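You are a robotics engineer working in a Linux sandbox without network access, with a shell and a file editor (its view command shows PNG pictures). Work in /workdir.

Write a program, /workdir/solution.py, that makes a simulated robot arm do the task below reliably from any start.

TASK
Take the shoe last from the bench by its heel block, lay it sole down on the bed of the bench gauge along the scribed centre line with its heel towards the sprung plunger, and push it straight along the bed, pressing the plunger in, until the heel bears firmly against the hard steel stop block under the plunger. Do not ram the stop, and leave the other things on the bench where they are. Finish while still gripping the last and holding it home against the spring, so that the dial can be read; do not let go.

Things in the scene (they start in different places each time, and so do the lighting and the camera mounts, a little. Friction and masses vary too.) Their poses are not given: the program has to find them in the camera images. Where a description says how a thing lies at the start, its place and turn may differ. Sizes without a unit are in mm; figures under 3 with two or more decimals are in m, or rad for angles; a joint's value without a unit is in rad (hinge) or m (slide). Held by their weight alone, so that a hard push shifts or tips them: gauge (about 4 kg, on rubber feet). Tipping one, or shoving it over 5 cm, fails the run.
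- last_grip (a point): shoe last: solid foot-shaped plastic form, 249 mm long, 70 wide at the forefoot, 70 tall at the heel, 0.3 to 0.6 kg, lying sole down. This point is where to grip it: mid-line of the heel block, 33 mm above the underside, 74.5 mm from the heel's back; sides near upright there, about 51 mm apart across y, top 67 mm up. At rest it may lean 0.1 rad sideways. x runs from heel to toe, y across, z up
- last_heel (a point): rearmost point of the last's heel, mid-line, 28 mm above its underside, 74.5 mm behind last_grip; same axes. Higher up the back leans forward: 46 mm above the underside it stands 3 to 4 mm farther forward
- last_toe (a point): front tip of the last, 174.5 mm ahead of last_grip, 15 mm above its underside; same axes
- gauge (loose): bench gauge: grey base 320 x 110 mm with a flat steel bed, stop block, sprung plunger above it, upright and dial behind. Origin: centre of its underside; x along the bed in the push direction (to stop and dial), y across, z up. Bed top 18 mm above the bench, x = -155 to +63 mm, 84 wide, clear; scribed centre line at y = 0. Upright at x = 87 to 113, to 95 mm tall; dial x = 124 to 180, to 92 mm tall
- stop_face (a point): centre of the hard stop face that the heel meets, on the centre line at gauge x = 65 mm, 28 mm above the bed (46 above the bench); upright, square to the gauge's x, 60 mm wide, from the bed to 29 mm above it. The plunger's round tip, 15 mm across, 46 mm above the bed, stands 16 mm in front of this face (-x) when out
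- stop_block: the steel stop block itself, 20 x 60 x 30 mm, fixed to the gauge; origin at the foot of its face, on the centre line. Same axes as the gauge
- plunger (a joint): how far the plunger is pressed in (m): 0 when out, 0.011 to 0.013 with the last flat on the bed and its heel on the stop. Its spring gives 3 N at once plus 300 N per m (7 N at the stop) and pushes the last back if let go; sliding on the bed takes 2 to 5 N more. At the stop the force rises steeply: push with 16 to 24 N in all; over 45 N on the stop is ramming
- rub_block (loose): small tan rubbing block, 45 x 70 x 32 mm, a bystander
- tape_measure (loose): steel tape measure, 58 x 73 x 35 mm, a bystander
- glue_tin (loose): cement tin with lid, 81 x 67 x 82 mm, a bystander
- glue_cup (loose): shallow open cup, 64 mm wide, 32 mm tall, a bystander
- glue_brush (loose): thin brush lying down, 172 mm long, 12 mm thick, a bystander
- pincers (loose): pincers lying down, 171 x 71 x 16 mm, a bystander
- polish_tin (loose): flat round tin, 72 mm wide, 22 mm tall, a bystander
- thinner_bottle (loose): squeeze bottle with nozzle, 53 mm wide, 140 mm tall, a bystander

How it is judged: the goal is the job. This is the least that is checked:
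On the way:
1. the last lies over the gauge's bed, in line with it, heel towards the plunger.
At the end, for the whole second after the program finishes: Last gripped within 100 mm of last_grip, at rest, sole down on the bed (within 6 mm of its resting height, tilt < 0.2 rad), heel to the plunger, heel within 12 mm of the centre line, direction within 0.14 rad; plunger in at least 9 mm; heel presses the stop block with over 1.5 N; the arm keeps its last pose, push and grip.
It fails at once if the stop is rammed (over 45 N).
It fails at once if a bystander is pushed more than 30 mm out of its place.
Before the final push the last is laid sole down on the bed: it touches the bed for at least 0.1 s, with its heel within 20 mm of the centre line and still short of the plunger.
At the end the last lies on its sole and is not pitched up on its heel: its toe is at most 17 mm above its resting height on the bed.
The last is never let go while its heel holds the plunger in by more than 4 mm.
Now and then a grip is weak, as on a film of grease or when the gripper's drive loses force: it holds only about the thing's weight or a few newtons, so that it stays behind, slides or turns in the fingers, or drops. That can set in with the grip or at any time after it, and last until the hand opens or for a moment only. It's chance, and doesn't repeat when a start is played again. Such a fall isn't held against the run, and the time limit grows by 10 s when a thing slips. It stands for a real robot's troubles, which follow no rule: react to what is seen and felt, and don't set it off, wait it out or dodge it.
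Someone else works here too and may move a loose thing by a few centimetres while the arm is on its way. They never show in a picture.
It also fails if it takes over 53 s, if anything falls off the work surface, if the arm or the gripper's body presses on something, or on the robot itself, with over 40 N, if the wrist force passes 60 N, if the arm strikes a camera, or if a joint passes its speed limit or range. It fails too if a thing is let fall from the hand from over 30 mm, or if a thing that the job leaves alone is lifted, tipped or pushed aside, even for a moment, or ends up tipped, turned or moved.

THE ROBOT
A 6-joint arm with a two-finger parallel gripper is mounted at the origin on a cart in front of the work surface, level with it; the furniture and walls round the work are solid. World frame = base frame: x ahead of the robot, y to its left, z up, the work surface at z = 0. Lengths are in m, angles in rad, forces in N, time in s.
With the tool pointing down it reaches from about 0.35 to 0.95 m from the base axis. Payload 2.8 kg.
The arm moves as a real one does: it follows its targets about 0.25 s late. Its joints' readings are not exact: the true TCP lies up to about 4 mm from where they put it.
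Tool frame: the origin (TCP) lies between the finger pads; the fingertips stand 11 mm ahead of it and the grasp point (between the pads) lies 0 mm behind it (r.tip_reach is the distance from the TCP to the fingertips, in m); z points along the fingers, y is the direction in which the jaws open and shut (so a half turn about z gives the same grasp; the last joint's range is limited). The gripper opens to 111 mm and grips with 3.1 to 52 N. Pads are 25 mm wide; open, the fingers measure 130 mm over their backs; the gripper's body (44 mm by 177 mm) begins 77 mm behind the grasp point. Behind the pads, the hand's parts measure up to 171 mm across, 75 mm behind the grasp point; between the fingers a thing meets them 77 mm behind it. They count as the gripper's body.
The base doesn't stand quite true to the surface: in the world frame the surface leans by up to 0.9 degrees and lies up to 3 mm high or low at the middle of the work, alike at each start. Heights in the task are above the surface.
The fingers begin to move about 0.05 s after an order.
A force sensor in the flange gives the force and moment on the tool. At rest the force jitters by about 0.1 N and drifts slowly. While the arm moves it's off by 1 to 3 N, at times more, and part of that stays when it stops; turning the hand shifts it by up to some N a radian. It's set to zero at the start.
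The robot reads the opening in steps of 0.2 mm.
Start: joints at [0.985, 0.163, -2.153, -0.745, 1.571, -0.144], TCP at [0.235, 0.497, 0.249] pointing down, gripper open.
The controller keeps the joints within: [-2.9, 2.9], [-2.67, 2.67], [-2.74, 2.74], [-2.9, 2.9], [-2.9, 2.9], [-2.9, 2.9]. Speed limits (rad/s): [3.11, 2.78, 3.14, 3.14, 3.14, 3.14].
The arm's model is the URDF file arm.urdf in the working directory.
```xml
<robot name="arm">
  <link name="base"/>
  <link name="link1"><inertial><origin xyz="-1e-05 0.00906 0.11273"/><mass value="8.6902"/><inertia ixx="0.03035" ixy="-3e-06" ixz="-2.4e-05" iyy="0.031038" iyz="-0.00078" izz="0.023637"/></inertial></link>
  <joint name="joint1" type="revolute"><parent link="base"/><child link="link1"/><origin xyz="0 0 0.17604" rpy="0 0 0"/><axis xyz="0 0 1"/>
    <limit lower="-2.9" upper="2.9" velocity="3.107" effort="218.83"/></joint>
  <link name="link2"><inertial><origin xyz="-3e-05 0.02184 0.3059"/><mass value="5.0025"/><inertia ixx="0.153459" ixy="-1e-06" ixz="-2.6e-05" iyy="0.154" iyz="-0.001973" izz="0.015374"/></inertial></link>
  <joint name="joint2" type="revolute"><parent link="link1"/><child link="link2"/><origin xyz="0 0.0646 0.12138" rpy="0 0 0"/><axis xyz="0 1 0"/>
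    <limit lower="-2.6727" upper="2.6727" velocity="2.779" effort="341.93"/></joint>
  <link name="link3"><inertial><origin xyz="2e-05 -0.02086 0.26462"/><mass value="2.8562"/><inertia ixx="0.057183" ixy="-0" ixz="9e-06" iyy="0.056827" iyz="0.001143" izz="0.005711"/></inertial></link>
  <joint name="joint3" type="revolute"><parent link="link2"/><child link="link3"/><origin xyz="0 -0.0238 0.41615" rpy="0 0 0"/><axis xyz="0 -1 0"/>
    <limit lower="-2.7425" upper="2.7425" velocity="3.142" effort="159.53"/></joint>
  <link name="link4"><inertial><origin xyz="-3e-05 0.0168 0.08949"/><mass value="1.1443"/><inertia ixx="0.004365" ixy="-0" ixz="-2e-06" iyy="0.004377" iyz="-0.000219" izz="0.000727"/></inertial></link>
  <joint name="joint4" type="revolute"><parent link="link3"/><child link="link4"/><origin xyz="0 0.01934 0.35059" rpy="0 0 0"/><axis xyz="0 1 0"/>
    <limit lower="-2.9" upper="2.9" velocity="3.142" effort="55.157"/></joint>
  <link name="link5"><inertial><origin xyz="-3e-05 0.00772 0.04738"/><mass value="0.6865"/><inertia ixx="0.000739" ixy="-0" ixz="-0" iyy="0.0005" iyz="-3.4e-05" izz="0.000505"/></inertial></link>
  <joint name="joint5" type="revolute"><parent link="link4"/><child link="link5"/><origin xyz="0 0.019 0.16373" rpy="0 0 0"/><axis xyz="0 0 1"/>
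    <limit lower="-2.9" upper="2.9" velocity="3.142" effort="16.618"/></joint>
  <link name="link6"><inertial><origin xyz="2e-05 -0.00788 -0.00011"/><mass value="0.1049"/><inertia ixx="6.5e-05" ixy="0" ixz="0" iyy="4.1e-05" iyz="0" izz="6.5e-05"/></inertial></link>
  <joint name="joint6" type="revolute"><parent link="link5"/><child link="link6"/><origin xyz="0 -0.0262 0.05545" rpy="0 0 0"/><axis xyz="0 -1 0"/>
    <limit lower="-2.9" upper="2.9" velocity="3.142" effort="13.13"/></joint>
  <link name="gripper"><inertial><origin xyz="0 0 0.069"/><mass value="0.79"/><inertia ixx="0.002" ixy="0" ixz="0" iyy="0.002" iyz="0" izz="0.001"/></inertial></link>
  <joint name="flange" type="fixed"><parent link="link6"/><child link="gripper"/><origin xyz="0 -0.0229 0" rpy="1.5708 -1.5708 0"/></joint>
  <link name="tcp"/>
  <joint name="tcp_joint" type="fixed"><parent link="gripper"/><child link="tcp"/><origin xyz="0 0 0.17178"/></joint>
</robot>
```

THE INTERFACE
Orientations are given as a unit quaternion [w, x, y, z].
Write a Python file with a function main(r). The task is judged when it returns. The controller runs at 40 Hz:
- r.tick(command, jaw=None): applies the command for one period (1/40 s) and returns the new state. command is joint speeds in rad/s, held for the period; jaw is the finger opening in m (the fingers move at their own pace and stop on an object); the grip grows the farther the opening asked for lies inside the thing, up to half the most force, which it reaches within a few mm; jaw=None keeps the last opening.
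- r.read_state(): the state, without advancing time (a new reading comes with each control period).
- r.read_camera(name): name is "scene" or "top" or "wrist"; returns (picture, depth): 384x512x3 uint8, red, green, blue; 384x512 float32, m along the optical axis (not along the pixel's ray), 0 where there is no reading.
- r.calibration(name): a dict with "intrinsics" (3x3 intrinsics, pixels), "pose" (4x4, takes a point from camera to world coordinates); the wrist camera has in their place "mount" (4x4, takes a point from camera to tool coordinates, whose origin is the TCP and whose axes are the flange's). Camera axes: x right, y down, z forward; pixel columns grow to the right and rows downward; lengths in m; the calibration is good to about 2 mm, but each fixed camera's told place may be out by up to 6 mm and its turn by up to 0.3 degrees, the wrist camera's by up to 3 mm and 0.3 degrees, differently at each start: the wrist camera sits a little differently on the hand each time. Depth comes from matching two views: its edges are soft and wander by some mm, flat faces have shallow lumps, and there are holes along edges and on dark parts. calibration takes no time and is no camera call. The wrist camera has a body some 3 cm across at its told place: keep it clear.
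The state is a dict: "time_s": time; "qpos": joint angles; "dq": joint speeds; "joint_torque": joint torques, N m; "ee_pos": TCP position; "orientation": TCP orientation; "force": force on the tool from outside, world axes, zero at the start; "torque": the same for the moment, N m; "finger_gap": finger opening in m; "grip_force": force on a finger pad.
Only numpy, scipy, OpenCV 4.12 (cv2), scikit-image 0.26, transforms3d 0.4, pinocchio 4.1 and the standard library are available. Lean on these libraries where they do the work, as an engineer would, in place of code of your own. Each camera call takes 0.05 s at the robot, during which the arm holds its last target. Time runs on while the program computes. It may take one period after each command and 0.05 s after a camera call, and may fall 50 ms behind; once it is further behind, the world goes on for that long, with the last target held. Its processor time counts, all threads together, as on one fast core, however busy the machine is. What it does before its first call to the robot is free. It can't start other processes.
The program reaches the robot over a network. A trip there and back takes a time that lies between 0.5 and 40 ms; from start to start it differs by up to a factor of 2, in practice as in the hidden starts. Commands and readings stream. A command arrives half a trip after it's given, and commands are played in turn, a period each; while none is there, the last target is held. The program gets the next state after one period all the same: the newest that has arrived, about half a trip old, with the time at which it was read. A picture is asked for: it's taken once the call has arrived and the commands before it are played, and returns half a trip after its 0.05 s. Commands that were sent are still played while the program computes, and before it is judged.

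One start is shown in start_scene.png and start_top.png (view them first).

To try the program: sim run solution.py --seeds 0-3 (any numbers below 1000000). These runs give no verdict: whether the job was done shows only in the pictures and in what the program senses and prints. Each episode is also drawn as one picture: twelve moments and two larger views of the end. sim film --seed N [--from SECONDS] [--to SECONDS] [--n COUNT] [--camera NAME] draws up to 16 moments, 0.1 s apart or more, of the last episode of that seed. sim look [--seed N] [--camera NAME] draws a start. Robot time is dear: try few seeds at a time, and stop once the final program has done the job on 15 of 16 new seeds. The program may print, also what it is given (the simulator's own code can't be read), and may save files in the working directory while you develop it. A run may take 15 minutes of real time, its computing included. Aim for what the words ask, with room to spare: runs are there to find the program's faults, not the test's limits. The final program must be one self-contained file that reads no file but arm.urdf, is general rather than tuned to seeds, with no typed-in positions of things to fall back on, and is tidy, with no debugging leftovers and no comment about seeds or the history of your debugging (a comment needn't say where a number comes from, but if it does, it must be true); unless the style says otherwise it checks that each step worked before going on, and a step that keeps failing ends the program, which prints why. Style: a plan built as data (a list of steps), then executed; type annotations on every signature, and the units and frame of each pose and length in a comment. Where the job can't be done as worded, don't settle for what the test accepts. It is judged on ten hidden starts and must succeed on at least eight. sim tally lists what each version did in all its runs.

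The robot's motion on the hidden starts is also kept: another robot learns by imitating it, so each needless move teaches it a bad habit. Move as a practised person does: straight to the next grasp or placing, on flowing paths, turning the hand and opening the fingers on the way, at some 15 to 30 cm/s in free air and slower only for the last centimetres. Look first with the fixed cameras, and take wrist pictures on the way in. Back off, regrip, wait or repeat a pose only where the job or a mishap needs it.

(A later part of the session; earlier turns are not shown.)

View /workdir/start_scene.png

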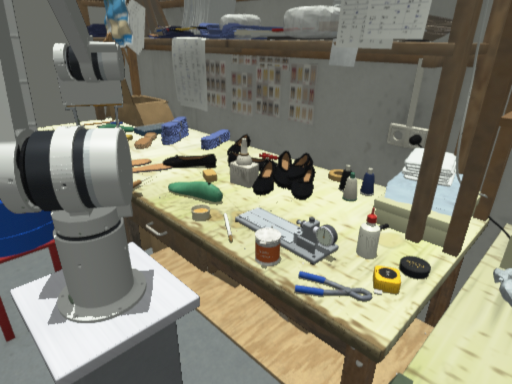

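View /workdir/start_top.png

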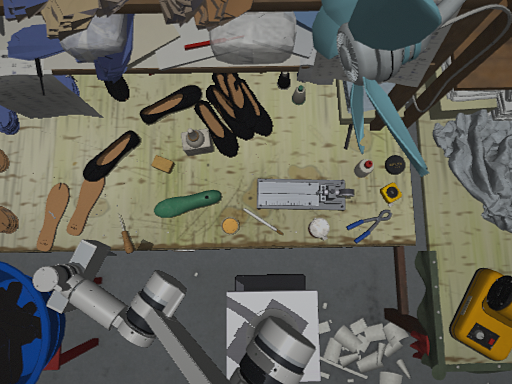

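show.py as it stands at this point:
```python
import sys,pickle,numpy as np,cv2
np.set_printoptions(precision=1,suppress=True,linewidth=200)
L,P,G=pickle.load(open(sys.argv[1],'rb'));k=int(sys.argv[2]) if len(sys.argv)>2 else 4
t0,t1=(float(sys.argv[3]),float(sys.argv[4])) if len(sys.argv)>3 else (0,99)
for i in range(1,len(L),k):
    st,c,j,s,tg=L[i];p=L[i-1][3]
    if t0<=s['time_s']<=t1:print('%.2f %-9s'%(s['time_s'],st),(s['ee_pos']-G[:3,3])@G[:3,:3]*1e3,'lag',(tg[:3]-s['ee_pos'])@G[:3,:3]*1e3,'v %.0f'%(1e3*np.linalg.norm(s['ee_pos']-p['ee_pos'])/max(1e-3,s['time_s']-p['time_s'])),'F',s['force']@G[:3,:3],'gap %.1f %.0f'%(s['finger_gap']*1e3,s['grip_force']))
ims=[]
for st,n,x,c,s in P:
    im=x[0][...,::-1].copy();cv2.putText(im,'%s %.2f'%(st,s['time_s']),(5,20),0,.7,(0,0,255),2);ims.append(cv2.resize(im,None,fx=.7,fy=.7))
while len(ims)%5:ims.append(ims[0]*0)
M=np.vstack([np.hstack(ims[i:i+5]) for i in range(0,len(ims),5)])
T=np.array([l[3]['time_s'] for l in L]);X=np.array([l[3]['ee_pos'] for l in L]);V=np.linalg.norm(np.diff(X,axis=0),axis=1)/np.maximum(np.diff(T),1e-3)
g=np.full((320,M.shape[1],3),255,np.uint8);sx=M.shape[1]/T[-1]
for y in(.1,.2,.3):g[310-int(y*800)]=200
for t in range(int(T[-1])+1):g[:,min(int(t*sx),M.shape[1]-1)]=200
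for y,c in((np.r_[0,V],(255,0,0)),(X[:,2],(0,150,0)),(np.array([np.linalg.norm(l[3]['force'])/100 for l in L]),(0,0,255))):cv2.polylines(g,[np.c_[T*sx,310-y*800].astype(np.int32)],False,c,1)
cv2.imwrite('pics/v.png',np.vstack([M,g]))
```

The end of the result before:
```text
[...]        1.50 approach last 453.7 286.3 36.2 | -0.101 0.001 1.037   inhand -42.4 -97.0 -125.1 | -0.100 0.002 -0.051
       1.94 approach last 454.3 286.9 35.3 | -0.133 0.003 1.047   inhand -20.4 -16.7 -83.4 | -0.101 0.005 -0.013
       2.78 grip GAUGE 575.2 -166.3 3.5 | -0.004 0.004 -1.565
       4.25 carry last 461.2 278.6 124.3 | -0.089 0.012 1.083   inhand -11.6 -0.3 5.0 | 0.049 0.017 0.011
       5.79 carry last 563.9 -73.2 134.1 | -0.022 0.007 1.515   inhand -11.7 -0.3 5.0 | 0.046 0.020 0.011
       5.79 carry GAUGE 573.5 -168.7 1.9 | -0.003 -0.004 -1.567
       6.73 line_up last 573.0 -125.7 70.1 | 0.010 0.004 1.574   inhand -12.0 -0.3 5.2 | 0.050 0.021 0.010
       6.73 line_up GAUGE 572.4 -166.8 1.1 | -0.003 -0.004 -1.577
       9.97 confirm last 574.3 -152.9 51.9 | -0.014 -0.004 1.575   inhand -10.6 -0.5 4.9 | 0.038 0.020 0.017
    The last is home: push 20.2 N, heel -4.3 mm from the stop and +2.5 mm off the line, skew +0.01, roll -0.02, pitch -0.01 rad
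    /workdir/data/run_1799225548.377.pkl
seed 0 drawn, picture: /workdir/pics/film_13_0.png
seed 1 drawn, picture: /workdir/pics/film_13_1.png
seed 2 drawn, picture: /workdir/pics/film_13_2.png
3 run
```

```bash
cd /workdir; python show.py data/run_1799225542.129.pkl 2 4.5 10;python show.py data/run_1799225548.377.pkl 3 6.4 10; python show.py data/run_1799225545.590.pkl 3
```

View /workdir/pics/v.png

```text
4.53 carry     [-226.6  -17.6   66.6] lag [76.9 10.7  2.4] v 282 F [-1.4  2.3 -5. ] gap 51.3 26
4.58 carry     [-212.7  -15.7   66.5] lag [75.5 10.3  2.4] v 283 F [-0.6  1.6 -4.5] gap 51.3 26
4.63 carry     [-198.7  -13.8   66.5] lag [73.4  9.9  2.4] v 281 F [-1.   3.5 -5.5] gap 51.3 26
4.68 carry     [-184.9  -11.9   66.5] lag [70.6  9.4  2.4] v 277 F [-0.3  1.9 -6.2] gap 51.3 26
4.73 carry     [-171.5  -10.2   66.4] lag [67.2  8.8  2.4] v 270 F [-1.2  2.5 -4.5] gap 51.3 26
4.78 carry     [-158.4   -8.5   66.4] lag [63.2  8.2  2.4] v 261 F [-0.6  1.7 -6.1] gap 51.3 26
4.83 carry     [-145.9   -7.    66.4] lag [58.5  7.5  2.4] v 249 F [-1.4  2.  -5.3] gap 51.3 26
4.88 carry     [-134.    -5.5   66.4] lag [53.3  6.8  2.4] v 235 F [-0.9  1.9 -5.5] gap 51.3 26
4.93 carry     [-123.    -4.3   66.3] lag [47.7  6.2  2.4] v 219 F [-1.3  1.6 -5.7] gap 51.3 26
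5.07 carry     [-98.2  -1.4  66.5] lag [30.7  4.1  1.7] v 182 F [-1.2  1.5 -5.7] gap 51.3 26
5.12 carry     [-90.8  -0.5  66.7] lag [29.5  3.1 -1.3] v 143 F [-0.9  2.2 -5.6] gap 51.3 26
5.17 carry     [-84.9   0.3  67. ] lag [27.7  2.2 -4.3] v 111 F [-1.3  2.  -5.3] gap 51.3 26
5.22 carry     [-80.1   0.9  67.3] lag [26.3  1.4 -7.5] v 96 F [-2.6  2.3 -6.1] gap 51.3 26
5.27 carry     [-75.2   1.9  68. ] lag [ 23.4   0.4 -10.8] v 102 F [-2.3  2.1 -6.8] gap 51.3 26
5.32 carry     [-70.    3.2  68.8] lag [ 18.5  -1.  -13.7] v 109 F [-2.3  1.9 -4.5] gap 51.3 26
5.37 carry     [-64.7   4.1  68.6] lag [ 13.2  -1.9 -14.7] v 106 F [-1.5  2.1 -4.5] gap 51.3 26
5.49 lay_down  [-56.3   3.3  61.6] lag [ 4.8 -1.  -7.9] v 88 F [-1.3  2.6 -5.7] gap 51.3 26
5.54 lay_down  [-55.    2.1  57.9] lag [ 3.3  0.2 -5. ] v 79 F [-1.2  3.  -5.6] gap 51.3 26
5.59 lay_down  [-54.3   1.2  55. ] lag [ 2.3  1.1 -3.6] v 57 F [-2.1  2.  -6.4] gap 51.3 26
5.64 lay_down  [-53.9   0.8  53.2] lag [ 1.4  1.6 -3.6] v 32 F [-1.7  2.2 -6.3] gap 51.3 26
5.69 lay_down  [-53.5   0.7  52.4] lag [ 0.8  1.7 -4.4] v 14 F [-2.   1.5 -6.5] gap 51.3 26
5.74 lay_down  [-53.    1.4  52.5] lag [ 0.1  1.1 -5.6] v 20 F [-2.1  1.9 -5.3] gap 51.3 26
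5.79 lay_down  [-52.6   2.2  52.5] lag [-0.4  0.3 -6.1] v 17 F [-1.7  2.2 -5.3] gap 51.3 26
5.84 lay_down  [-52.4   2.6  51.9] lag [-0.6 -0.1 -5.8] v 17 F [-1.5  2.4 -5.1] gap 51.3 26
5.89 lay_down  [-52.3   2.7  50.7] lag [-0.7 -0.2 -4.9] v 26 F [-2.1  1.9 -5.8] gap 51.3 26
5.94 lay_down  [-52.4   2.6  49.3] lag [-0.6 -0.2 -3.8] v 29 F [-2.1  1.8 -5.6] gap 51.3 26
5.99 lay_down  [-52.4   2.5  48. ] lag [-0.5 -0.  -2.8] v 25 F [-1.9  1.  -5.7] gap 51.3 26
6.04 lay_down  [-52.5   2.4  47.1] lag [-0.5  0.  -2.1] v 17 F [-1.5  2.1 -5.5] gap 51.3 26
6.09 lay_down  [-52.5   2.4  46.5] lag [-0.5  0.  -1.9] v 10 F [-1.9  2.4 -5.7] gap 51.3 26
6.14 lay_down  [-52.4   2.5  46.2] lag [-0.5 -0.1 -1.9] v 5 F [-2.   2.  -5.7] gap 51.3 26
6.19 lay_down  [-52.4   2.6  46. ] lag [-0.6 -0.2 -2. ] v 4 F [-2.   2.  -5.7] gap 51.3 26
6.24 lay_down  [-52.3   2.7  45.9] lag [-0.6 -0.3 -2.2] v 4 F [-2.1  1.8 -4.9] gap 51.3 26
6.29 lay_down  [-52.3   2.8  45.8] lag [-0.7 -0.4 -2.4] v 4 F [-2.4  1.2 -3. ] gap 51.3 26
6.34 lay_down  [-52.2   3.   45.7] lag [-0.8 -0.5 -2.6] v 3 F [-2.8  0.2 -0.3] gap 51.3 26
6.39 push_home [-52.1   3.1  45.6] lag [-0.5 -0.6 -1.7] v 3 F [-3.  -0.6  3.3] gap 51.3 26
6.44 push_home [-52.    3.2  45.5] lag [ 0.3 -0.8 -1.6] v 4 F [-3.4 -1.1  6.8] gap 51.3 26
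6.49 push_home [-52.    3.4  45.5] lag [ 1.6 -0.9 -1.5] v 3 F [-3.5 -2.3  9.9] gap 51.3 26
6.54 push_home [-51.8   3.7  45.5] lag [ 3.4 -1.2 -1.5] v 7 F [-3.7 -0.6  6.2] gap 51.3 26
6.59 push_home [-51.7   3.9  45.6] lag [ 5.6 -1.4 -1.5] v 5 F [-3.3  0.3  3.4] gap 51.3 26
6.64 push_home [-51.6   4.1  45.6] lag [ 8.  -1.6 -1.5] v 5 F [-3.2  0.5  2. ] gap 51.3 26
6.69 push_home [-51.1   4.2  45.7] lag [ 9.9 -1.8 -1.5] v 16 F [-3.7  1.7 -0.1] gap 51.3 26
6.74 push_home [-49.7   4.3  45.8] lag [11.1 -1.9 -1.6] v 30 F [-2.5  1.9 -3.2] gap 51.3 26
6.79 push_home [-47.8   4.4  45.9] lag [11.7 -2.  -1.8] v 41 F [-2.3  2.2 -5.9] gap 51.3 26
6.84 push_home [-45.7   4.2  45.7] lag [12.1 -1.8 -1.7] v 43 F [-3.7  2.2 -3.6] gap 51.3 26
6.89 push_home [-43.4   4.1  45.7] lag [12.2 -1.7 -1.6] v 48 F [-3.   2.  -1.1] gap 51.3 26
6.94 push_home [-41.    4.   45.6] lag [11.8 -1.6 -1.6] v 49 F [-3.8  2.5 -0.3] gap 51.3 26
6.99 push_home [-38.5   3.9  45.6] lag [10.9 -1.5 -1.6] v 49 F [-3.5  2.5  0.2] gap 51.3 26
7.04 push_home [-36.3   3.9  45.5] lag [ 9.8 -1.4 -1.5] v 46 F [-7.5  2.8  2.7] gap 51.3 26
7.09 push_home [-34.2   3.8  45.5] lag [ 8.5 -1.4 -1.5] v 43 F [-8.8  1.9  3.8] gap 51.3 26
7.14 push_home [-32.2   3.9  45.5] lag [ 7.2 -1.4 -1.5] v 38 F [-9.8  1.8  4.5] gap 51.3 26
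7.19 push_home [-30.5   3.9  45.4] lag [ 6.1 -1.5 -1.4] v 31 F [-10.5   1.2   5. ] gap 51.3 26
7.24 push_home [-29.1   3.9  45.4] lag [ 5.  -1.5 -1.3] v 29 F [-10.4   1.3   4.9] gap 51.3 26
7.29 push_home [-27.8   3.9  45.4] lag [ 4.1 -1.5 -1.3] v 23 F [-10.6   1.1   5.6] gap 51.3 26
7.34 push_home [-26.9   3.9  45.4] lag [ 3.5 -1.5 -1.2] v 18 F [-11.6   1.1   5.8] gap 51.3 26
7.39 push_home [-26.1   3.9  45.4] lag [ 3.1 -1.5 -1.2] v 15 F [-11.2   1.    5.6] gap 51.3 26
7.44 push_home [-25.4   3.9  45.4] lag [ 2.8 -1.5 -1.1] v 11 F [-12.4   0.7   5.8] gap 51.3 26
7.49 push_home [-25.3   4.   45.3] lag [ 2.8 -1.5 -1. ] v 2 F [-15.8  -0.7   8.7] gap 51.3 26
7.54 push_home [-25.2   4.   45.3] lag [ 2.8 -1.5 -0.9] v 2 F [-18.   -1.7  10.5] gap 51.3 26
7.59 push_home [-25.1   4.   45.3] lag [ 2.7 -1.6 -0.8] v 1 F [-19.7  -2.5  12.3] gap 51.3 26
7.64 push_home [-25.1   4.   45.3] lag [ 2.6 -1.6 -0.6] v 1 F [-21.1  -3.2  13.9] gap 51.3 26
7.69 push_home [-25.1   4.1  45.2] lag [ 2.5 -1.6 -0.5] v 1 F [-22.   -3.7  15. ] gap 51.3 26
7.74 push_home [-25.    4.1  45.2] lag [ 2.5 -1.6 -0.3] v 1 F [-22.6  -3.7  16.2] gap 51.3 26
7.79 push_home [-25.    4.1  45.2] lag [ 2.4 -1.6 -0.2] v 1 F [-22.8  -4.1  16.9] gap 51.3 26
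7.84 push_home [-25.    4.1  45.2] lag [ 2.4 -1.6  0. ] v 0 F [-23.2  -4.2  17.6] gap 51.3 26
7.89 push_home [-25.    4.1  45.2] lag [ 2.4 -1.6  0.2] v 0 F [-23.   -4.3  18.2] gap 51.3 26
8.02 confirm   [-25.    4.1  45.1] lag [ 2.3 -1.6  0.3] v 0 F [-23.   -4.4  20.3] gap 51.3 26
6.42 carry     [-53.5   0.5  92.5] lag [  1.1   0.2 -27.1] v 116 F [-0.3  0.  -5.1] gap 51.5 26
6.49 carry     [-53.2   0.3  83.6] lag [  0.8   0.3 -23.8] v 117 F [-0.   0.4 -4.8] gap 51.5 26
6.57 carry     [-53.2   0.   75.2] lag [  0.8   0.6 -18.9] v 109 F [-0.5  0.8 -5.7] gap 51.5 26
6.64 carry     [-53.2  -0.2  67.9] lag [  0.8   0.8 -12.8] v 91 F [-0.4 -0.7 -6. ] gap 51.5 26
6.78 lay_down  [-52.7   0.4  59. ] lag [ 0.2  0.2 -4.5] v 44 F [-0.   0.6 -5.7] gap 51.5 26
6.86 lay_down  [-52.6   0.6  56.9] lag [-0.6 -0.1 -4.8] v 19 F [-0.5  0.2 -5. ] gap 51.5 26
6.93 lay_down  [-52.4   1.   56.5] lag [-1.7 -0.8 -7.4] v 8 F [-0.4  0.1 -4.6] gap 51.5 26
7.01 lay_down  [-52.2   1.7  56.3] lag [-2.4 -1.6 -9.5] v 10 F [-0.2  0.2 -4.3] gap 51.5 26
7.08 lay_down  [-52.1   2.   54.9] lag [-2.6 -2.  -8.7] v 25 F [-0.3 -0.2 -4.5] gap 51.5 26
7.16 lay_down  [-52.2   1.9  52.3] lag [-2.5 -1.8 -6.5] v 39 F [-0.3  0.3 -4.4] gap 51.5 26
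7.23 lay_down  [-52.4   1.4  49.4] lag [-2.3 -1.3 -4.1] v 35 F [ 0.3 -0.4 -5. ] gap 51.5 26
7.31 lay_down  [-52.7   1.2  47.7] lag [-2.  -1.1 -2.8] v 19 F [-0.3  0.  -4.9] gap 51.5 26
7.38 lay_down  [-52.7   1.2  47. ] lag [-2.  -1.1 -2.6] v 6 F [-0.6  0.1 -5.2] gap 51.5 26
7.46 lay_down  [-52.6   1.4  46.8] lag [-2.  -1.3 -2.8] v 3 F [-0.7 -0.1 -3.9] gap 51.5 26
7.53 lay_down  [-52.6   1.6  46.7] lag [-2.1 -1.5 -3.2] v 4 F [ 0.1 -0.4 -1.8] gap 51.5 26
7.61 push_home [-52.6   1.8  46.6] lag [-1.7 -1.7 -2.4] v 3 F [-0.3 -1.3  2.6] gap 51.5 26
7.68 push_home [-52.5   2.   46.4] lag [-0.2 -1.9 -2.3] v 3 F [-0.1 -2.6  7.7] gap 51.5 26
7.76 push_home [-52.5   2.1  46.4] lag [ 2.3 -2.  -2.1] v 1 F [-0.5 -3.4  9.4] gap 51.5 26
7.83 push_home [-52.5   2.1  46.4] lag [ 6. -2. -2.] v 0 F [-0.6 -3.2  9.4] gap 51.5 26
7.91 push_home [-52.5   2.1  46.4] lag [ 9.7 -2.  -1.8] v 0 F [-0.8 -3.3  9.4] gap 51.5 26
7.98 push_home [-52.4   2.1  46.4] lag [13.3 -2.  -1.7] v 5 F [-2.9 -1.7  8.8] gap 51.5 26
8.06 push_home [-50.7   1.9  46.4] lag [15.5 -1.8 -1.6] v 32 F [-3.6  0.6  8.1] gap 51.5 26
8.13 push_home [-47.6   1.7  46.6] lag [15.4 -1.6 -1.7] v 47 F [-1.7 -0.1 -0.9] gap 51.5 26
8.21 push_home [-43.6   1.5  46.5] lag [13.6 -1.4 -1.6] v 56 F [-2.2 -0.3  1.4] gap 51.5 26
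8.28 push_home [-39.2   1.6  46.5] lag [10.6 -1.5 -1.5] v 58 F [-1.8 -0.1  2.1] gap 51.5 26
8.36 push_home [-35.5   1.5  46.4] lag [ 7.9 -1.4 -1.5] v 46 F [-5.3  0.1  3.9] gap 51.5 26
8.43 push_home [-32.7   1.5  46.4] lag [ 5.8 -1.4 -1.4] v 33 F [-6.3  1.5  3.5] gap 51.5 26
8.51 push_home [-30.9   1.4  46.4] lag [ 4.4 -1.3 -1.3] v 22 F [-6.9  1.5  2.7] gap 51.5 26
8.58 push_home [-29.8   1.4  46.4] lag [ 3.8 -1.3 -1.3] v 14 F [-7.4  1.2  2.2] gap 51.5 26
8.66 push_home [-28.9   1.4  46.4] lag [ 3.6 -1.3 -1.3] v 11 F [-7.6  1.5  2.6] gap 51.5 26
8.73 push_home [-28.2   1.3  46.4] lag [ 3.5 -1.3 -1.2] v 9 F [-7.8  1.7  2. ] gap 51.5 26
8.81 push_home [-27.5   1.3  46.4] lag [ 3.4 -1.2 -1.2] v 8 F [-7.5  1.9  2.7] gap 51.5 26
8.88 push_home [-26.9   1.3  46.4] lag [ 3.3 -1.2 -1.2] v 8 F [-8.3  1.7  2.5] gap 51.5 26
8.96 push_home [-26.4   1.3  46.4] lag [ 3.4 -1.2 -1.1] v 5 F [-8.7  1.   2.7] gap 51.5 26
9.03 push_home [-25.9   1.3  46.4] lag [ 3.4 -1.2 -1.1] v 7 F [-8.8  0.9  2.4] gap 51.5 26
9.11 push_home [-25.4   1.3  46.4] lag [ 3.4 -1.2 -1.1] v 7 F [-9.1  1.1  2.7] gap 51.5 26
9.18 push_home [-24.9   1.3  46.4] lag [ 3.4 -1.2 -1. ] v 6 F [-9.6  1.3  2.6] gap 51.5 26
9.26 push_home [-24.8   1.3  46.3] lag [ 3.8 -1.2 -1. ] v 2 F [-11.8   0.3   4.2] gap 51.5 26
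9.33 push_home [-24.7   1.3  46.3] lag [ 3.9 -1.2 -0.9] v 1 F [-13.6  -0.6   5.7] gap 51.5 26
9.41 push_home [-24.6   1.3  46.3] lag [ 4.  -1.3 -0.8] v 1 F [-15.7  -1.5   7.4] gap 51.5 26
9.48 push_home [-24.6   1.4  46.3] lag [ 4.1 -1.3 -0.6] v 1 F [-17.2  -2.3   8.8] gap 51.5 26
9.56 push_home [-24.5   1.4  46.2] lag [ 4.1 -1.3 -0.5] v 1 F [-17.9  -2.6  10. ] gap 51.5 26
9.63 push_home [-24.5   1.4  46.2] lag [ 4.2 -1.3 -0.3] v 1 F [-18.8  -3.   11. ] gap 51.5 26
9.71 push_home [-24.5   1.4  46.2] lag [ 4.2 -1.3 -0.1] v 0 F [-19.3  -3.1  11.9] gap 51.5 26
9.78 push_home [-24.5   1.4  46.2] lag [ 4.2 -1.3 -0. ] v 0 F [-19.8  -3.5  13. ] gap 51.5 26
9.86 push_home [-24.5   1.4  46.2] lag [ 4.2 -1.3 -0. ] v 0 F [-20.1  -3.6  13.8] gap 51.5 26
10.00 confirm   [-24.5   1.4  46.2] lag [ 4.2 -1.3 -0. ] v 0 F [-20.3  -4.   14.9] gap 51.5 26
0.16 approach  [-563.1 -327.   247.1] lag [ 0.3  0.5 -0.2] v 0 F [-0.1 -0.1 -0.2] gap 111.0 0
0.23 approach  [-563.1 -327.   247.1] lag [ 1.9  2.9 -1.3] v 1 F [ 0.  -0.  -0.1] gap 107.6 0
0.31 approach  [-563.1 -327.   247.1] lag [ 4.8  7.4 -3.5] v 0 F [ 0.1  0.1 -0. ] gap 99.5 0
0.38 approach  [-563.1 -327.   247.1] lag [ 8.9 13.8 -6.5] v 1 F [-0.2 -0.7  0.1] gap 92.3 0
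0.46 approach  [-562.7 -325.2  247.5] lag [ 13.8  20.3 -10.8] v 42 F [-0.1 -1.   0.2] gap 90.5 0
0.53 approach  [-560.7 -320.7  247.3] lag [ 18.4  26.  -15.5] v 77 F [-1.  -0.8 -0.6] gap 90.1 0
0.61 approach  [-556.9 -314.8  245. ] lag [ 22.1  31.7 -18.8] v 109 F [-0.4 -1.2  0.5] gap 89.9 0
0.68 approach  [-552.2 -307.3  241.5] lag [ 25.7  37.2 -21.5] v 137 F [-0.9 -2.3  0.2] gap 89.9 0
0.76 approach  [-546.4 -298.1  237. ] lag [ 29.1  42.2 -24. ] v 166 F [ 0.7 -2.7  0.7] gap 89.9 0
0.83 approach  [-539.7 -287.3  231.9] lag [ 32.2  46.5 -26.3] v 192 F [ 0.1 -2.5  0.6] gap 89.9 0
0.91 approach  [-532.1 -275.   226.1] lag [ 34.7  50.1 -28.4] v 215 F [ 0.3 -1.6 -0.8] gap 89.9 0
0.98 approach  [-523.6 -261.5  219.6] lag [ 36.8  52.8 -30.2] v 236 F [ 0.1 -2.1 -0.9] gap 89.9 0
1.06 approach  [-514.5 -246.9  212.6] lag [ 38.3  54.6 -31.6] v 253 F [-1.1 -2.   0.1] gap 89.9 0
1.13 approach  [-504.9 -231.5  205. ] lag [ 39.2  55.6 -32.5] v 267 F [-1.1 -1.4 -0.4] gap 89.9 0
1.21 approach  [-494.8 -215.5  197.1] lag [ 39.5  55.7 -33.1] v 275 F [-1.3 -1.2 -0.4] gap 89.9 0
1.28 approach  [-484.5 -199.3  188.9] lag [ 39.1  54.9 -33.3] v 280 F [-0.3 -3.5  0.3] gap 89.9 0
1.36 approach  [-474.2 -183.1  180.4] lag [ 38.1  53.2 -33. ] v 280 F [-2.2 -2.5 -0.8] gap 89.9 0
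1.43 approach  [-463.4 -167.7  171.3] lag [ 36.   51.3 -31.8] v 277 F [ 0.9 -2.2 -0.2] gap 89.9 0
1.51 approach  [-452.3 -153.7  161.4] lag [ 32.7  49.5 -29.2] v 269 F [-0.3 -1.8 -0.4] gap 89.9 0
1.65 approach  [-433.4 -128.6  144.2] lag [ 26.8  43.8 -24.8] v 244 F [-0.7 -2.7  0.5] gap 89.9 0
1.73 approach  [-425.3 -116.3  136.5] lag [ 24.   38.3 -22.3] v 206 F [-0.4 -2.9 -0.8] gap 89.9 0
1.80 approach  [-418.3 -105.4  130.1] lag [ 21.3  32.  -20.2] v 191 F [ 0.2 -4.  -0.4] gap 89.9 0
1.88 approach  [-411.7  -95.2  124.1] lag [ 17.9  24.5 -17.4] v 174 F [ 0.5 -3.  -0.1] gap 89.9 0
1.95 approach  [-406.1  -86.5  118.6] lag [ 14.   16.4 -14.4] v 150 F [ 0.5 -2.5 -1. ] gap 89.9 0
2.02 approach  [-402.4  -78.   115.4] lag [ 11.3   7.5 -13.1] v 120 F [ 0.1 -2.5 -0.5] gap 89.9 0
2.17 descend   [-396.7  -71.4  109. ] lag [  5.7   1.4 -13.2] v 59 F [ 0.5 -3.9 -0.5] gap 89.9 0
2.24 descend   [-394.9  -70.7  106.2] lag [  3.7   1.4 -19. ] v 37 F [ 0.9 -3.9 -0.1] gap 89.9 0
2.32 descend   [-394.3  -69.6  104.2] lag [  2.9   0.8 -28.2] v 35 F [ 0.1 -3.9  0.8] gap 89.9 0
2.39 descend   [-394.2  -68.4  100.4] lag [  2.8  -0.3 -37. ] v 65 F [ 0.9 -4.  -0.2] gap 89.9 0
2.47 descend   [-394.4  -67.5   93.6] lag [  2.8  -1.2 -42.7] v 105 F [ 0.3 -3.6  0.5] gap 89.9 0
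2.54 descend   [-394.3  -67.2   83.8] lag [  2.7  -1.3 -43.6] v 144 F [ 0.7 -4.6  0.4] gap 89.9 0
2.62 descend   [-393.7  -68.1   71.5] lag [  2.   -0.4 -39.3] v 172 F [ 0.5 -3.5 -0. ] gap 89.9 0
2.69 descend   [-392.7  -69.9   58.4] lag [  1.    1.4 -30.3] v 177 F [ 0.7 -4.1 -0.4] gap 89.9 0
2.77 descend   [-391.7  -71.7   46.3] lag [  0.1   3.2 -18.7] v 151 F [-0.6 -3.1 -1.4] gap 89.9 0
2.84 descend   [-391.4  -72.3   37.2] lag [-0.3  3.8 -9.6] v 107 F [ 0.9 -3.8 -0.8] gap 89.9 0
2.98 grip      [-391.6  -70.6   30. ] lag [-0.   2.1 -2.3] v 25 F [ 0.6 -3.6 -0.3] gap 85.0 0
3.06 grip      [-391.9  -69.4   29.7] lag [ 0.3  0.9 -2.1] v 16 F [ 0.4 -3.  -0.3] gap 76.6 0
3.13 grip      [-392.1  -68.5   30. ] lag [ 0.5 -0.  -2.3] v 11 F [ 0.7 -3.5 -0.6] gap 67.5 0
3.21 grip      [-392.2  -68.    30. ] lag [ 0.6 -0.5 -2.4] v 5 F [ 0.9 -3.6 -0.5] gap 58.5 0
3.28 grip      [-392.1  -68.    29.6] lag [ 0.5 -0.5 -2. ] v 5 F [ 1.2 -4.1  2.8] gap 51.3 26
3.36 carry     [-392.1  -67.9   29.5] lag [ 0.5 -0.6 -0.5] v 2 F [ 2.9 -6.4  7.3] gap 51.3 26
3.43 carry     [-392.1  -67.8   29.4] lag [ 0.5 -0.7  6.3] v 1 F [ 2.7 -6.7  8.7] gap 51.3 26
3.51 carry     [-392.1  -67.8   29.4] lag [ 0.6 -0.8 17. ] v 0 F [ 2.6 -6.7  8.5] gap 51.3 26
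3.58 carry     [-392.2  -67.8   29.8] lag [ 0.8 -0.9 28.4] v 13 F [ 0.2 -3.9 -3. ] gap 51.3 26
3.66 carry     [-391.9  -68.2   32.1] lag [ 2.8 -0.1 36. ] v 52 F [ 1.1 -4.4 -7.9] gap 51.3 26
3.73 carry     [-392.4  -66.8   41. ] lag [ 8.2 -0.5 32.5] v 147 F [ 0.3 -3.4 -6.3] gap 51.3 26
3.81 carry     [-392.5  -65.3   52.9] lag [15.6 -0.4 21.1] v 161 F [ 0.5 -3.2 -5.7] gap 51.3 26
3.88 carry     [-390.8  -63.7   63.8] lag [23.8  0.3 10.2] v 139 F [ 0.1 -2.8 -4.6] gap 51.3 26
4.03 carry     [-379.9  -62.4   73.2] lag [39.2  4.7  0.6] v 115 F [-1.1 -3.9 -4.5] gap 51.3 26
4.10 carry     [-370.7  -61.7   73.5] lag [46.2  7.5  0.3] v 122 F [ 0.4 -3.5 -5. ] gap 51.3 26
4.17 carry     [-360.1  -60.4   73. ] lag [53.3 10.1  0.7] v 159 F [ 0.1 -3.8 -4.9] gap 51.3 26
4.25 carry     [-346.   -58.    72.4] lag [58.2 11.8  1.2] v 203 F [ 0.5 -3.2 -4.5] gap 51.3 26
4.33 carry     [-330.1  -54.9   71.9] lag [62.5 13.1  1.7] v 223 F [-0.2 -4.3 -5. ] gap 51.3 26
4.40 carry     [-312.8  -51.6   71.3] lag [66.1 14.3  2.1] v 240 F [-0.5 -4.2 -5.1] gap 51.3 26
4.47 carry     [-294.3  -48.    70.7] lag [68.9 15.4  2.7] v 256 F [-1.2 -2.9 -6. ] gap 51.3 26
4.55 carry     [-274.9  -44.1   70.2] lag [70.7 16.1  3.1] v 268 F [-1.2 -2.6 -6.5] gap 51.3 26
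4.62 carry     [-254.8  -39.5   70.4] lag [71.7 16.1  2.8] v 278 F [ 0.6 -2.  -5. ] gap 51.3 26
4.70 carry     [-234.1  -34.7   70.6] lag [71.5 15.7  2.5] v 284 F [ 1.  -3.4 -4.7] gap 51.3 26
4.78 carry     [-213.4  -29.5   71.3] lag [70.1 14.7  1.7] v 287 F [ 1.  -3.6 -4.9] gap 51.3 26
4.85 carry     [-192.7  -23.9   72.5] lag [67.6 13.1  0.4] v 285 F [ 1. -2. -5.] gap 51.3 26
4.92 carry     [-172.2  -19.9   72.4] lag [63.8 12.8  0.6] v 274 F [-0.4 -2.  -4.3] gap 51.3 26
5.00 carry     [-152.6  -17.7   71.3] lag [59.  13.8  1.6] v 259 F [ 0.8 -1.5 -4.9] gap 51.3 26
5.08 carry     [-134.1  -16.2   69.9] lag [53.4 15.2  2.9] v 241 F [ 1.1 -3.  -6.3] gap 51.3 26
5.15 carry     [-117.1  -13.1   69.5] lag [47.  14.3  3.2] v 225 F [ 0.7 -4.4 -6. ] gap 51.3 26
5.22 carry     [-101.7   -9.7   69.6] lag [42.  13.2  3.1] v 202 F [ 1.1 -1.  -4.9] gap 51.3 26
5.37 carry     [-77.8  -4.4  69.6] lag [24.9  7.8 -1.2] v 151 F [ 0.4 -2.5 -4.8] gap 51.3 26
5.44 carry     [-68.9  -1.4  70.4] lag [16.8  3.1 -7.2] v 116 F [ 0.4 -2.2 -4.5] gap 51.3 26
5.52 carry     [-62.    1.4  71.6] lag [ 10.   -0.7 -13.7] v 91 F [ 1.1 -2.1 -3.9] gap 51.3 26
5.59 carry     [-57.4   1.9  70.9] lag [  5.4  -1.2 -16.4] v 57 F [-0.2 -3.5 -4.6] gap 51.3 26
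5.73 lay_down  [-53.4   2.6  63.6] lag [  1.4  -2.  -10. ] v 67 F [ 0.5 -1.3 -3.4] gap 51.3 26
5.81 lay_down  [-52.8   1.6  57.9] lag [ 0.6 -1.2 -5.8] v 70 F [-0.4 -2.  -5.4] gap 51.3 26
5.88 lay_down  [-52.6   0.9  54.6] lag [-0.1 -1.  -4.9] v 33 F [ 0.4 -1.9 -4.7] gap 51.3 26
5.96 lay_down  [-52.7   0.5  53.2] lag [-0.3 -0.9 -5.8] v 14 F [ 0.1 -2.2 -5.4] gap 51.3 26
6.03 lay_down  [-52.6   0.6  53.2] lag [-0.4 -1.2 -6.6] v 9 F [-0.3 -2.6 -5.2] gap 51.3 26
6.11 lay_down  [-52.1   1.3  52.7] lag [-1.  -1.9 -6.6] v 21 F [-0.3 -2.  -4.5] gap 51.3 26
6.18 lay_down  [-51.4   1.2  51. ] lag [-1.7 -1.7 -5.4] v 23 F [-0.  -2.  -4.4] gap 51.3 26
6.26 lay_down  [-51.1   0.9  49.4] lag [-2.  -1.4 -4.2] v 23 F [ 0.2 -2.3 -4.9] gap 51.3 26
6.33 lay_down  [-50.9   0.4  47.9] lag [-2.2 -1.  -3.2] v 18 F [-0.2 -2.2 -4.6] gap 51.3 26
6.41 lay_down  [-50.8   0.2  46.9] lag [-2.3 -0.7 -2.6] v 13 F [-0.1 -1.9 -4.7] gap 51.3 26
6.48 lay_down  [-50.7   0.1  46.2] lag [-2.3 -0.6 -2.3] v 8 F [-0.2 -2.5 -1.7] gap 51.3 26
6.56 push_home [-50.9   0.4  45.9] lag [-2.1 -0.9 -1.6] v 7 F [ 2.2 -4.5  6.8] gap 51.3 26
6.63 push_home [-51.2   0.8  45.8] lag [-0.6 -1.3 -1.4] v 5 F [ 2.4 -5.1 12.2] gap 51.3 26
6.71 push_home [-51.3   0.9  45.8] lag [ 1.7 -1.5 -1.2] v 1 F [ 2.  -6.3 14.5] gap 51.3 26
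6.78 push_home [-51.3   0.9  45.8] lag [ 5.1 -1.5 -1. ] v 0 F [ 1.8 -6.3 14.6] gap 51.3 26
6.86 push_home [-51.3   0.9  45.8] lag [ 8.8 -1.5 -0.8] v 0 F [ 2.  -6.5 14.4] gap 51.3 26
6.93 push_home [-51.3   1.   45.8] lag [12.6 -1.5 -0.6] v 0 F [ 1.7 -4.7 14. ] gap 51.3 26
7.01 push_home [-50.5   1.   45.8] lag [15.6 -1.5 -0.5] v 20 F [-4.  -2.1 12. ] gap 51.3 26
7.08 push_home [-48.1   1.   45.8] lag [16.6 -1.5 -0.3] v 38 F [-4.7 -2.8 11.5] gap 51.3 26
7.16 push_home [-44.7   1.2  45.9] lag [15.5 -1.7 -0.3] v 48 F [-3.3 -1.8  6.2] gap 51.3 26
7.23 push_home [-41.1   1.2  45.9] lag [13.5 -1.7 -0.2] v 48 F [-3.  -1.9  3.4] gap 51.3 26
7.31 push_home [-37.6   1.1  45.8] lag [11.  -1.6 -0.1] v 47 F [-3.  -1.9  8. ] gap 51.3 26
7.38 push_home [-34.9   1.1  45.7] lag [ 9.1 -1.6  0. ] v 30 F [-6.8 -1.9  9.2] gap 51.3 26
7.46 push_home [-33.1   1.1  45.7] lag [ 7.8 -1.6  0.2] v 21 F [-7.8 -2.2  9.7] gap 51.3 26
7.53 push_home [-31.9   1.1  45.7] lag [ 7.1 -1.6  0.3] v 15 F [-8.7 -1.8 10.4] gap 51.3 26
7.61 push_home [-31.    1.1  45.7] lag [ 6.7 -1.6  0.5] v 11 F [-9.1 -2.  10.9] gap 51.3 26
7.68 push_home [-30.3   1.1  45.7] lag [ 6.5 -1.6  0.6] v 9 F [-9.4 -2.3 11.7] gap 51.3 26
7.76 push_home [-29.7   1.1  45.6] lag [ 6.4 -1.6  0.7] v 7 F [-10.   -2.1  12.3] gap 51.3 26
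7.83 push_home [-29.3   1.1  45.6] lag [ 6.3 -1.6  0.7] v 6 F [-10.2  -2.2  13.3] gap 51.3 26
7.91 push_home [-28.8   1.1  45.6] lag [ 6.3 -1.6  0.7] v 6 F [-10.5  -2.1  13.9] gap 51.3 26
7.98 push_home [-28.4   1.1  45.6] lag [ 6.4 -1.7  0.8] v 5 F [-10.3  -2.3  14. ] gap 51.3 26
8.06 push_home [-28.    1.1  45.6] lag [ 6.4 -1.7  0.7] v 5 F [-10.8  -2.   14.2] gap 51.3 26
8.13 push_home [-27.6   1.1  45.6] lag [ 6.4 -1.7  0.8] v 6 F [-10.8  -2.1  14.3] gap 51.3 26
8.21 push_home [-27.2   1.1  45.6] lag [ 6.4 -1.7  0.8] v 5 F [-11.   -2.4  14.8] gap 51.3 26
8.28 push_home [-26.8   1.1  45.6] lag [ 6.4 -1.7  0.8] v 5 F [-11.   -2.4  14.6] gap 51.3 26
8.36 push_home [-26.4   1.1  45.6] lag [ 6.4 -1.7  0.8] v 5 F [-10.6  -2.4  14.8] gap 51.3 26
8.43 push_home [-26.    1.1  45.6] lag [ 6.5 -1.7  0.8] v 5 F [-10.9  -2.7  14.8] gap 51.3 26
8.51 push_home [-25.6   1.1  45.6] lag [ 6.5 -1.7  0.8] v 5 F [-11.6  -2.4  14.6] gap 51.3 26
8.58 push_home [-25.2   1.1  45.6] lag [ 6.4 -1.7  0.8] v 5 F [-11.7  -2.4  14.5] gap 51.3 26
8.66 push_home [-24.8   1.2  45.6] lag [ 6.4 -1.7  0.8] v 5 F [-11.2  -2.6  14.4] gap 51.3 26
8.73 push_home [-24.5   1.1  45.6] lag [ 6.5 -1.7  0.8] v 5 F [-11.7  -2.2  14.8] gap 51.3 26
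8.81 push_home [-24.1   1.1  45.6] lag [ 6.5 -1.7  0.8] v 5 F [-11.7  -2.4  14.7] gap 51.3 26
8.88 push_home [-23.8   1.1  45.6] lag [ 6.6 -1.7  0.8] v 2 F [-13.   -2.9  15.1] gap 51.3 26
8.96 push_home [-23.8   1.2  45.5] lag [ 6.7 -1.7  0.8] v 1 F [-14.2  -3.1  16. ] gap 51.3 26
9.03 push_home [-23.7   1.2  45.5] lag [ 6.8 -1.7  0.8] v 1 F [-15.4  -3.5  16.9] gap 51.3 26
9.11 push_home [-23.7   1.2  45.5] lag [ 6.9 -1.7  0.8] v 1 F [-16.4  -4.1  17.3] gap 51.3 26
9.18 push_home [-23.6   1.2  45.5] lag [ 7.  -1.7  0.8] v 0 F [-17.6  -4.3  18. ] gap 51.3 26
9.26 push_home [-23.6   1.2  45.5] lag [ 7.  -1.7  0.8] v 1 F [-18.2  -4.4  18.3] gap 51.3 26
9.33 push_home [-23.6   1.2  45.5] lag [ 7.  -1.7  0.8] v 0 F [-18.9  -4.4  18.7] gap 51.3 26
9.41 push_home [-23.6   1.2  45.5] lag [ 7.  -1.7  0.8] v 0 F [-19.3  -4.7  19. ] gap 51.3 26
9.48 push_home [-23.5   1.2  45.5] lag [ 7.  -1.7  0.8] v 0 F [-19.6  -4.3  18.9] gap 51.3 26
9.56 push_home [-23.5   1.2  45.5] lag [ 7.  -1.7  0.8] v 0 F [-20.   -4.3  19. ] gap 51.3 26
```

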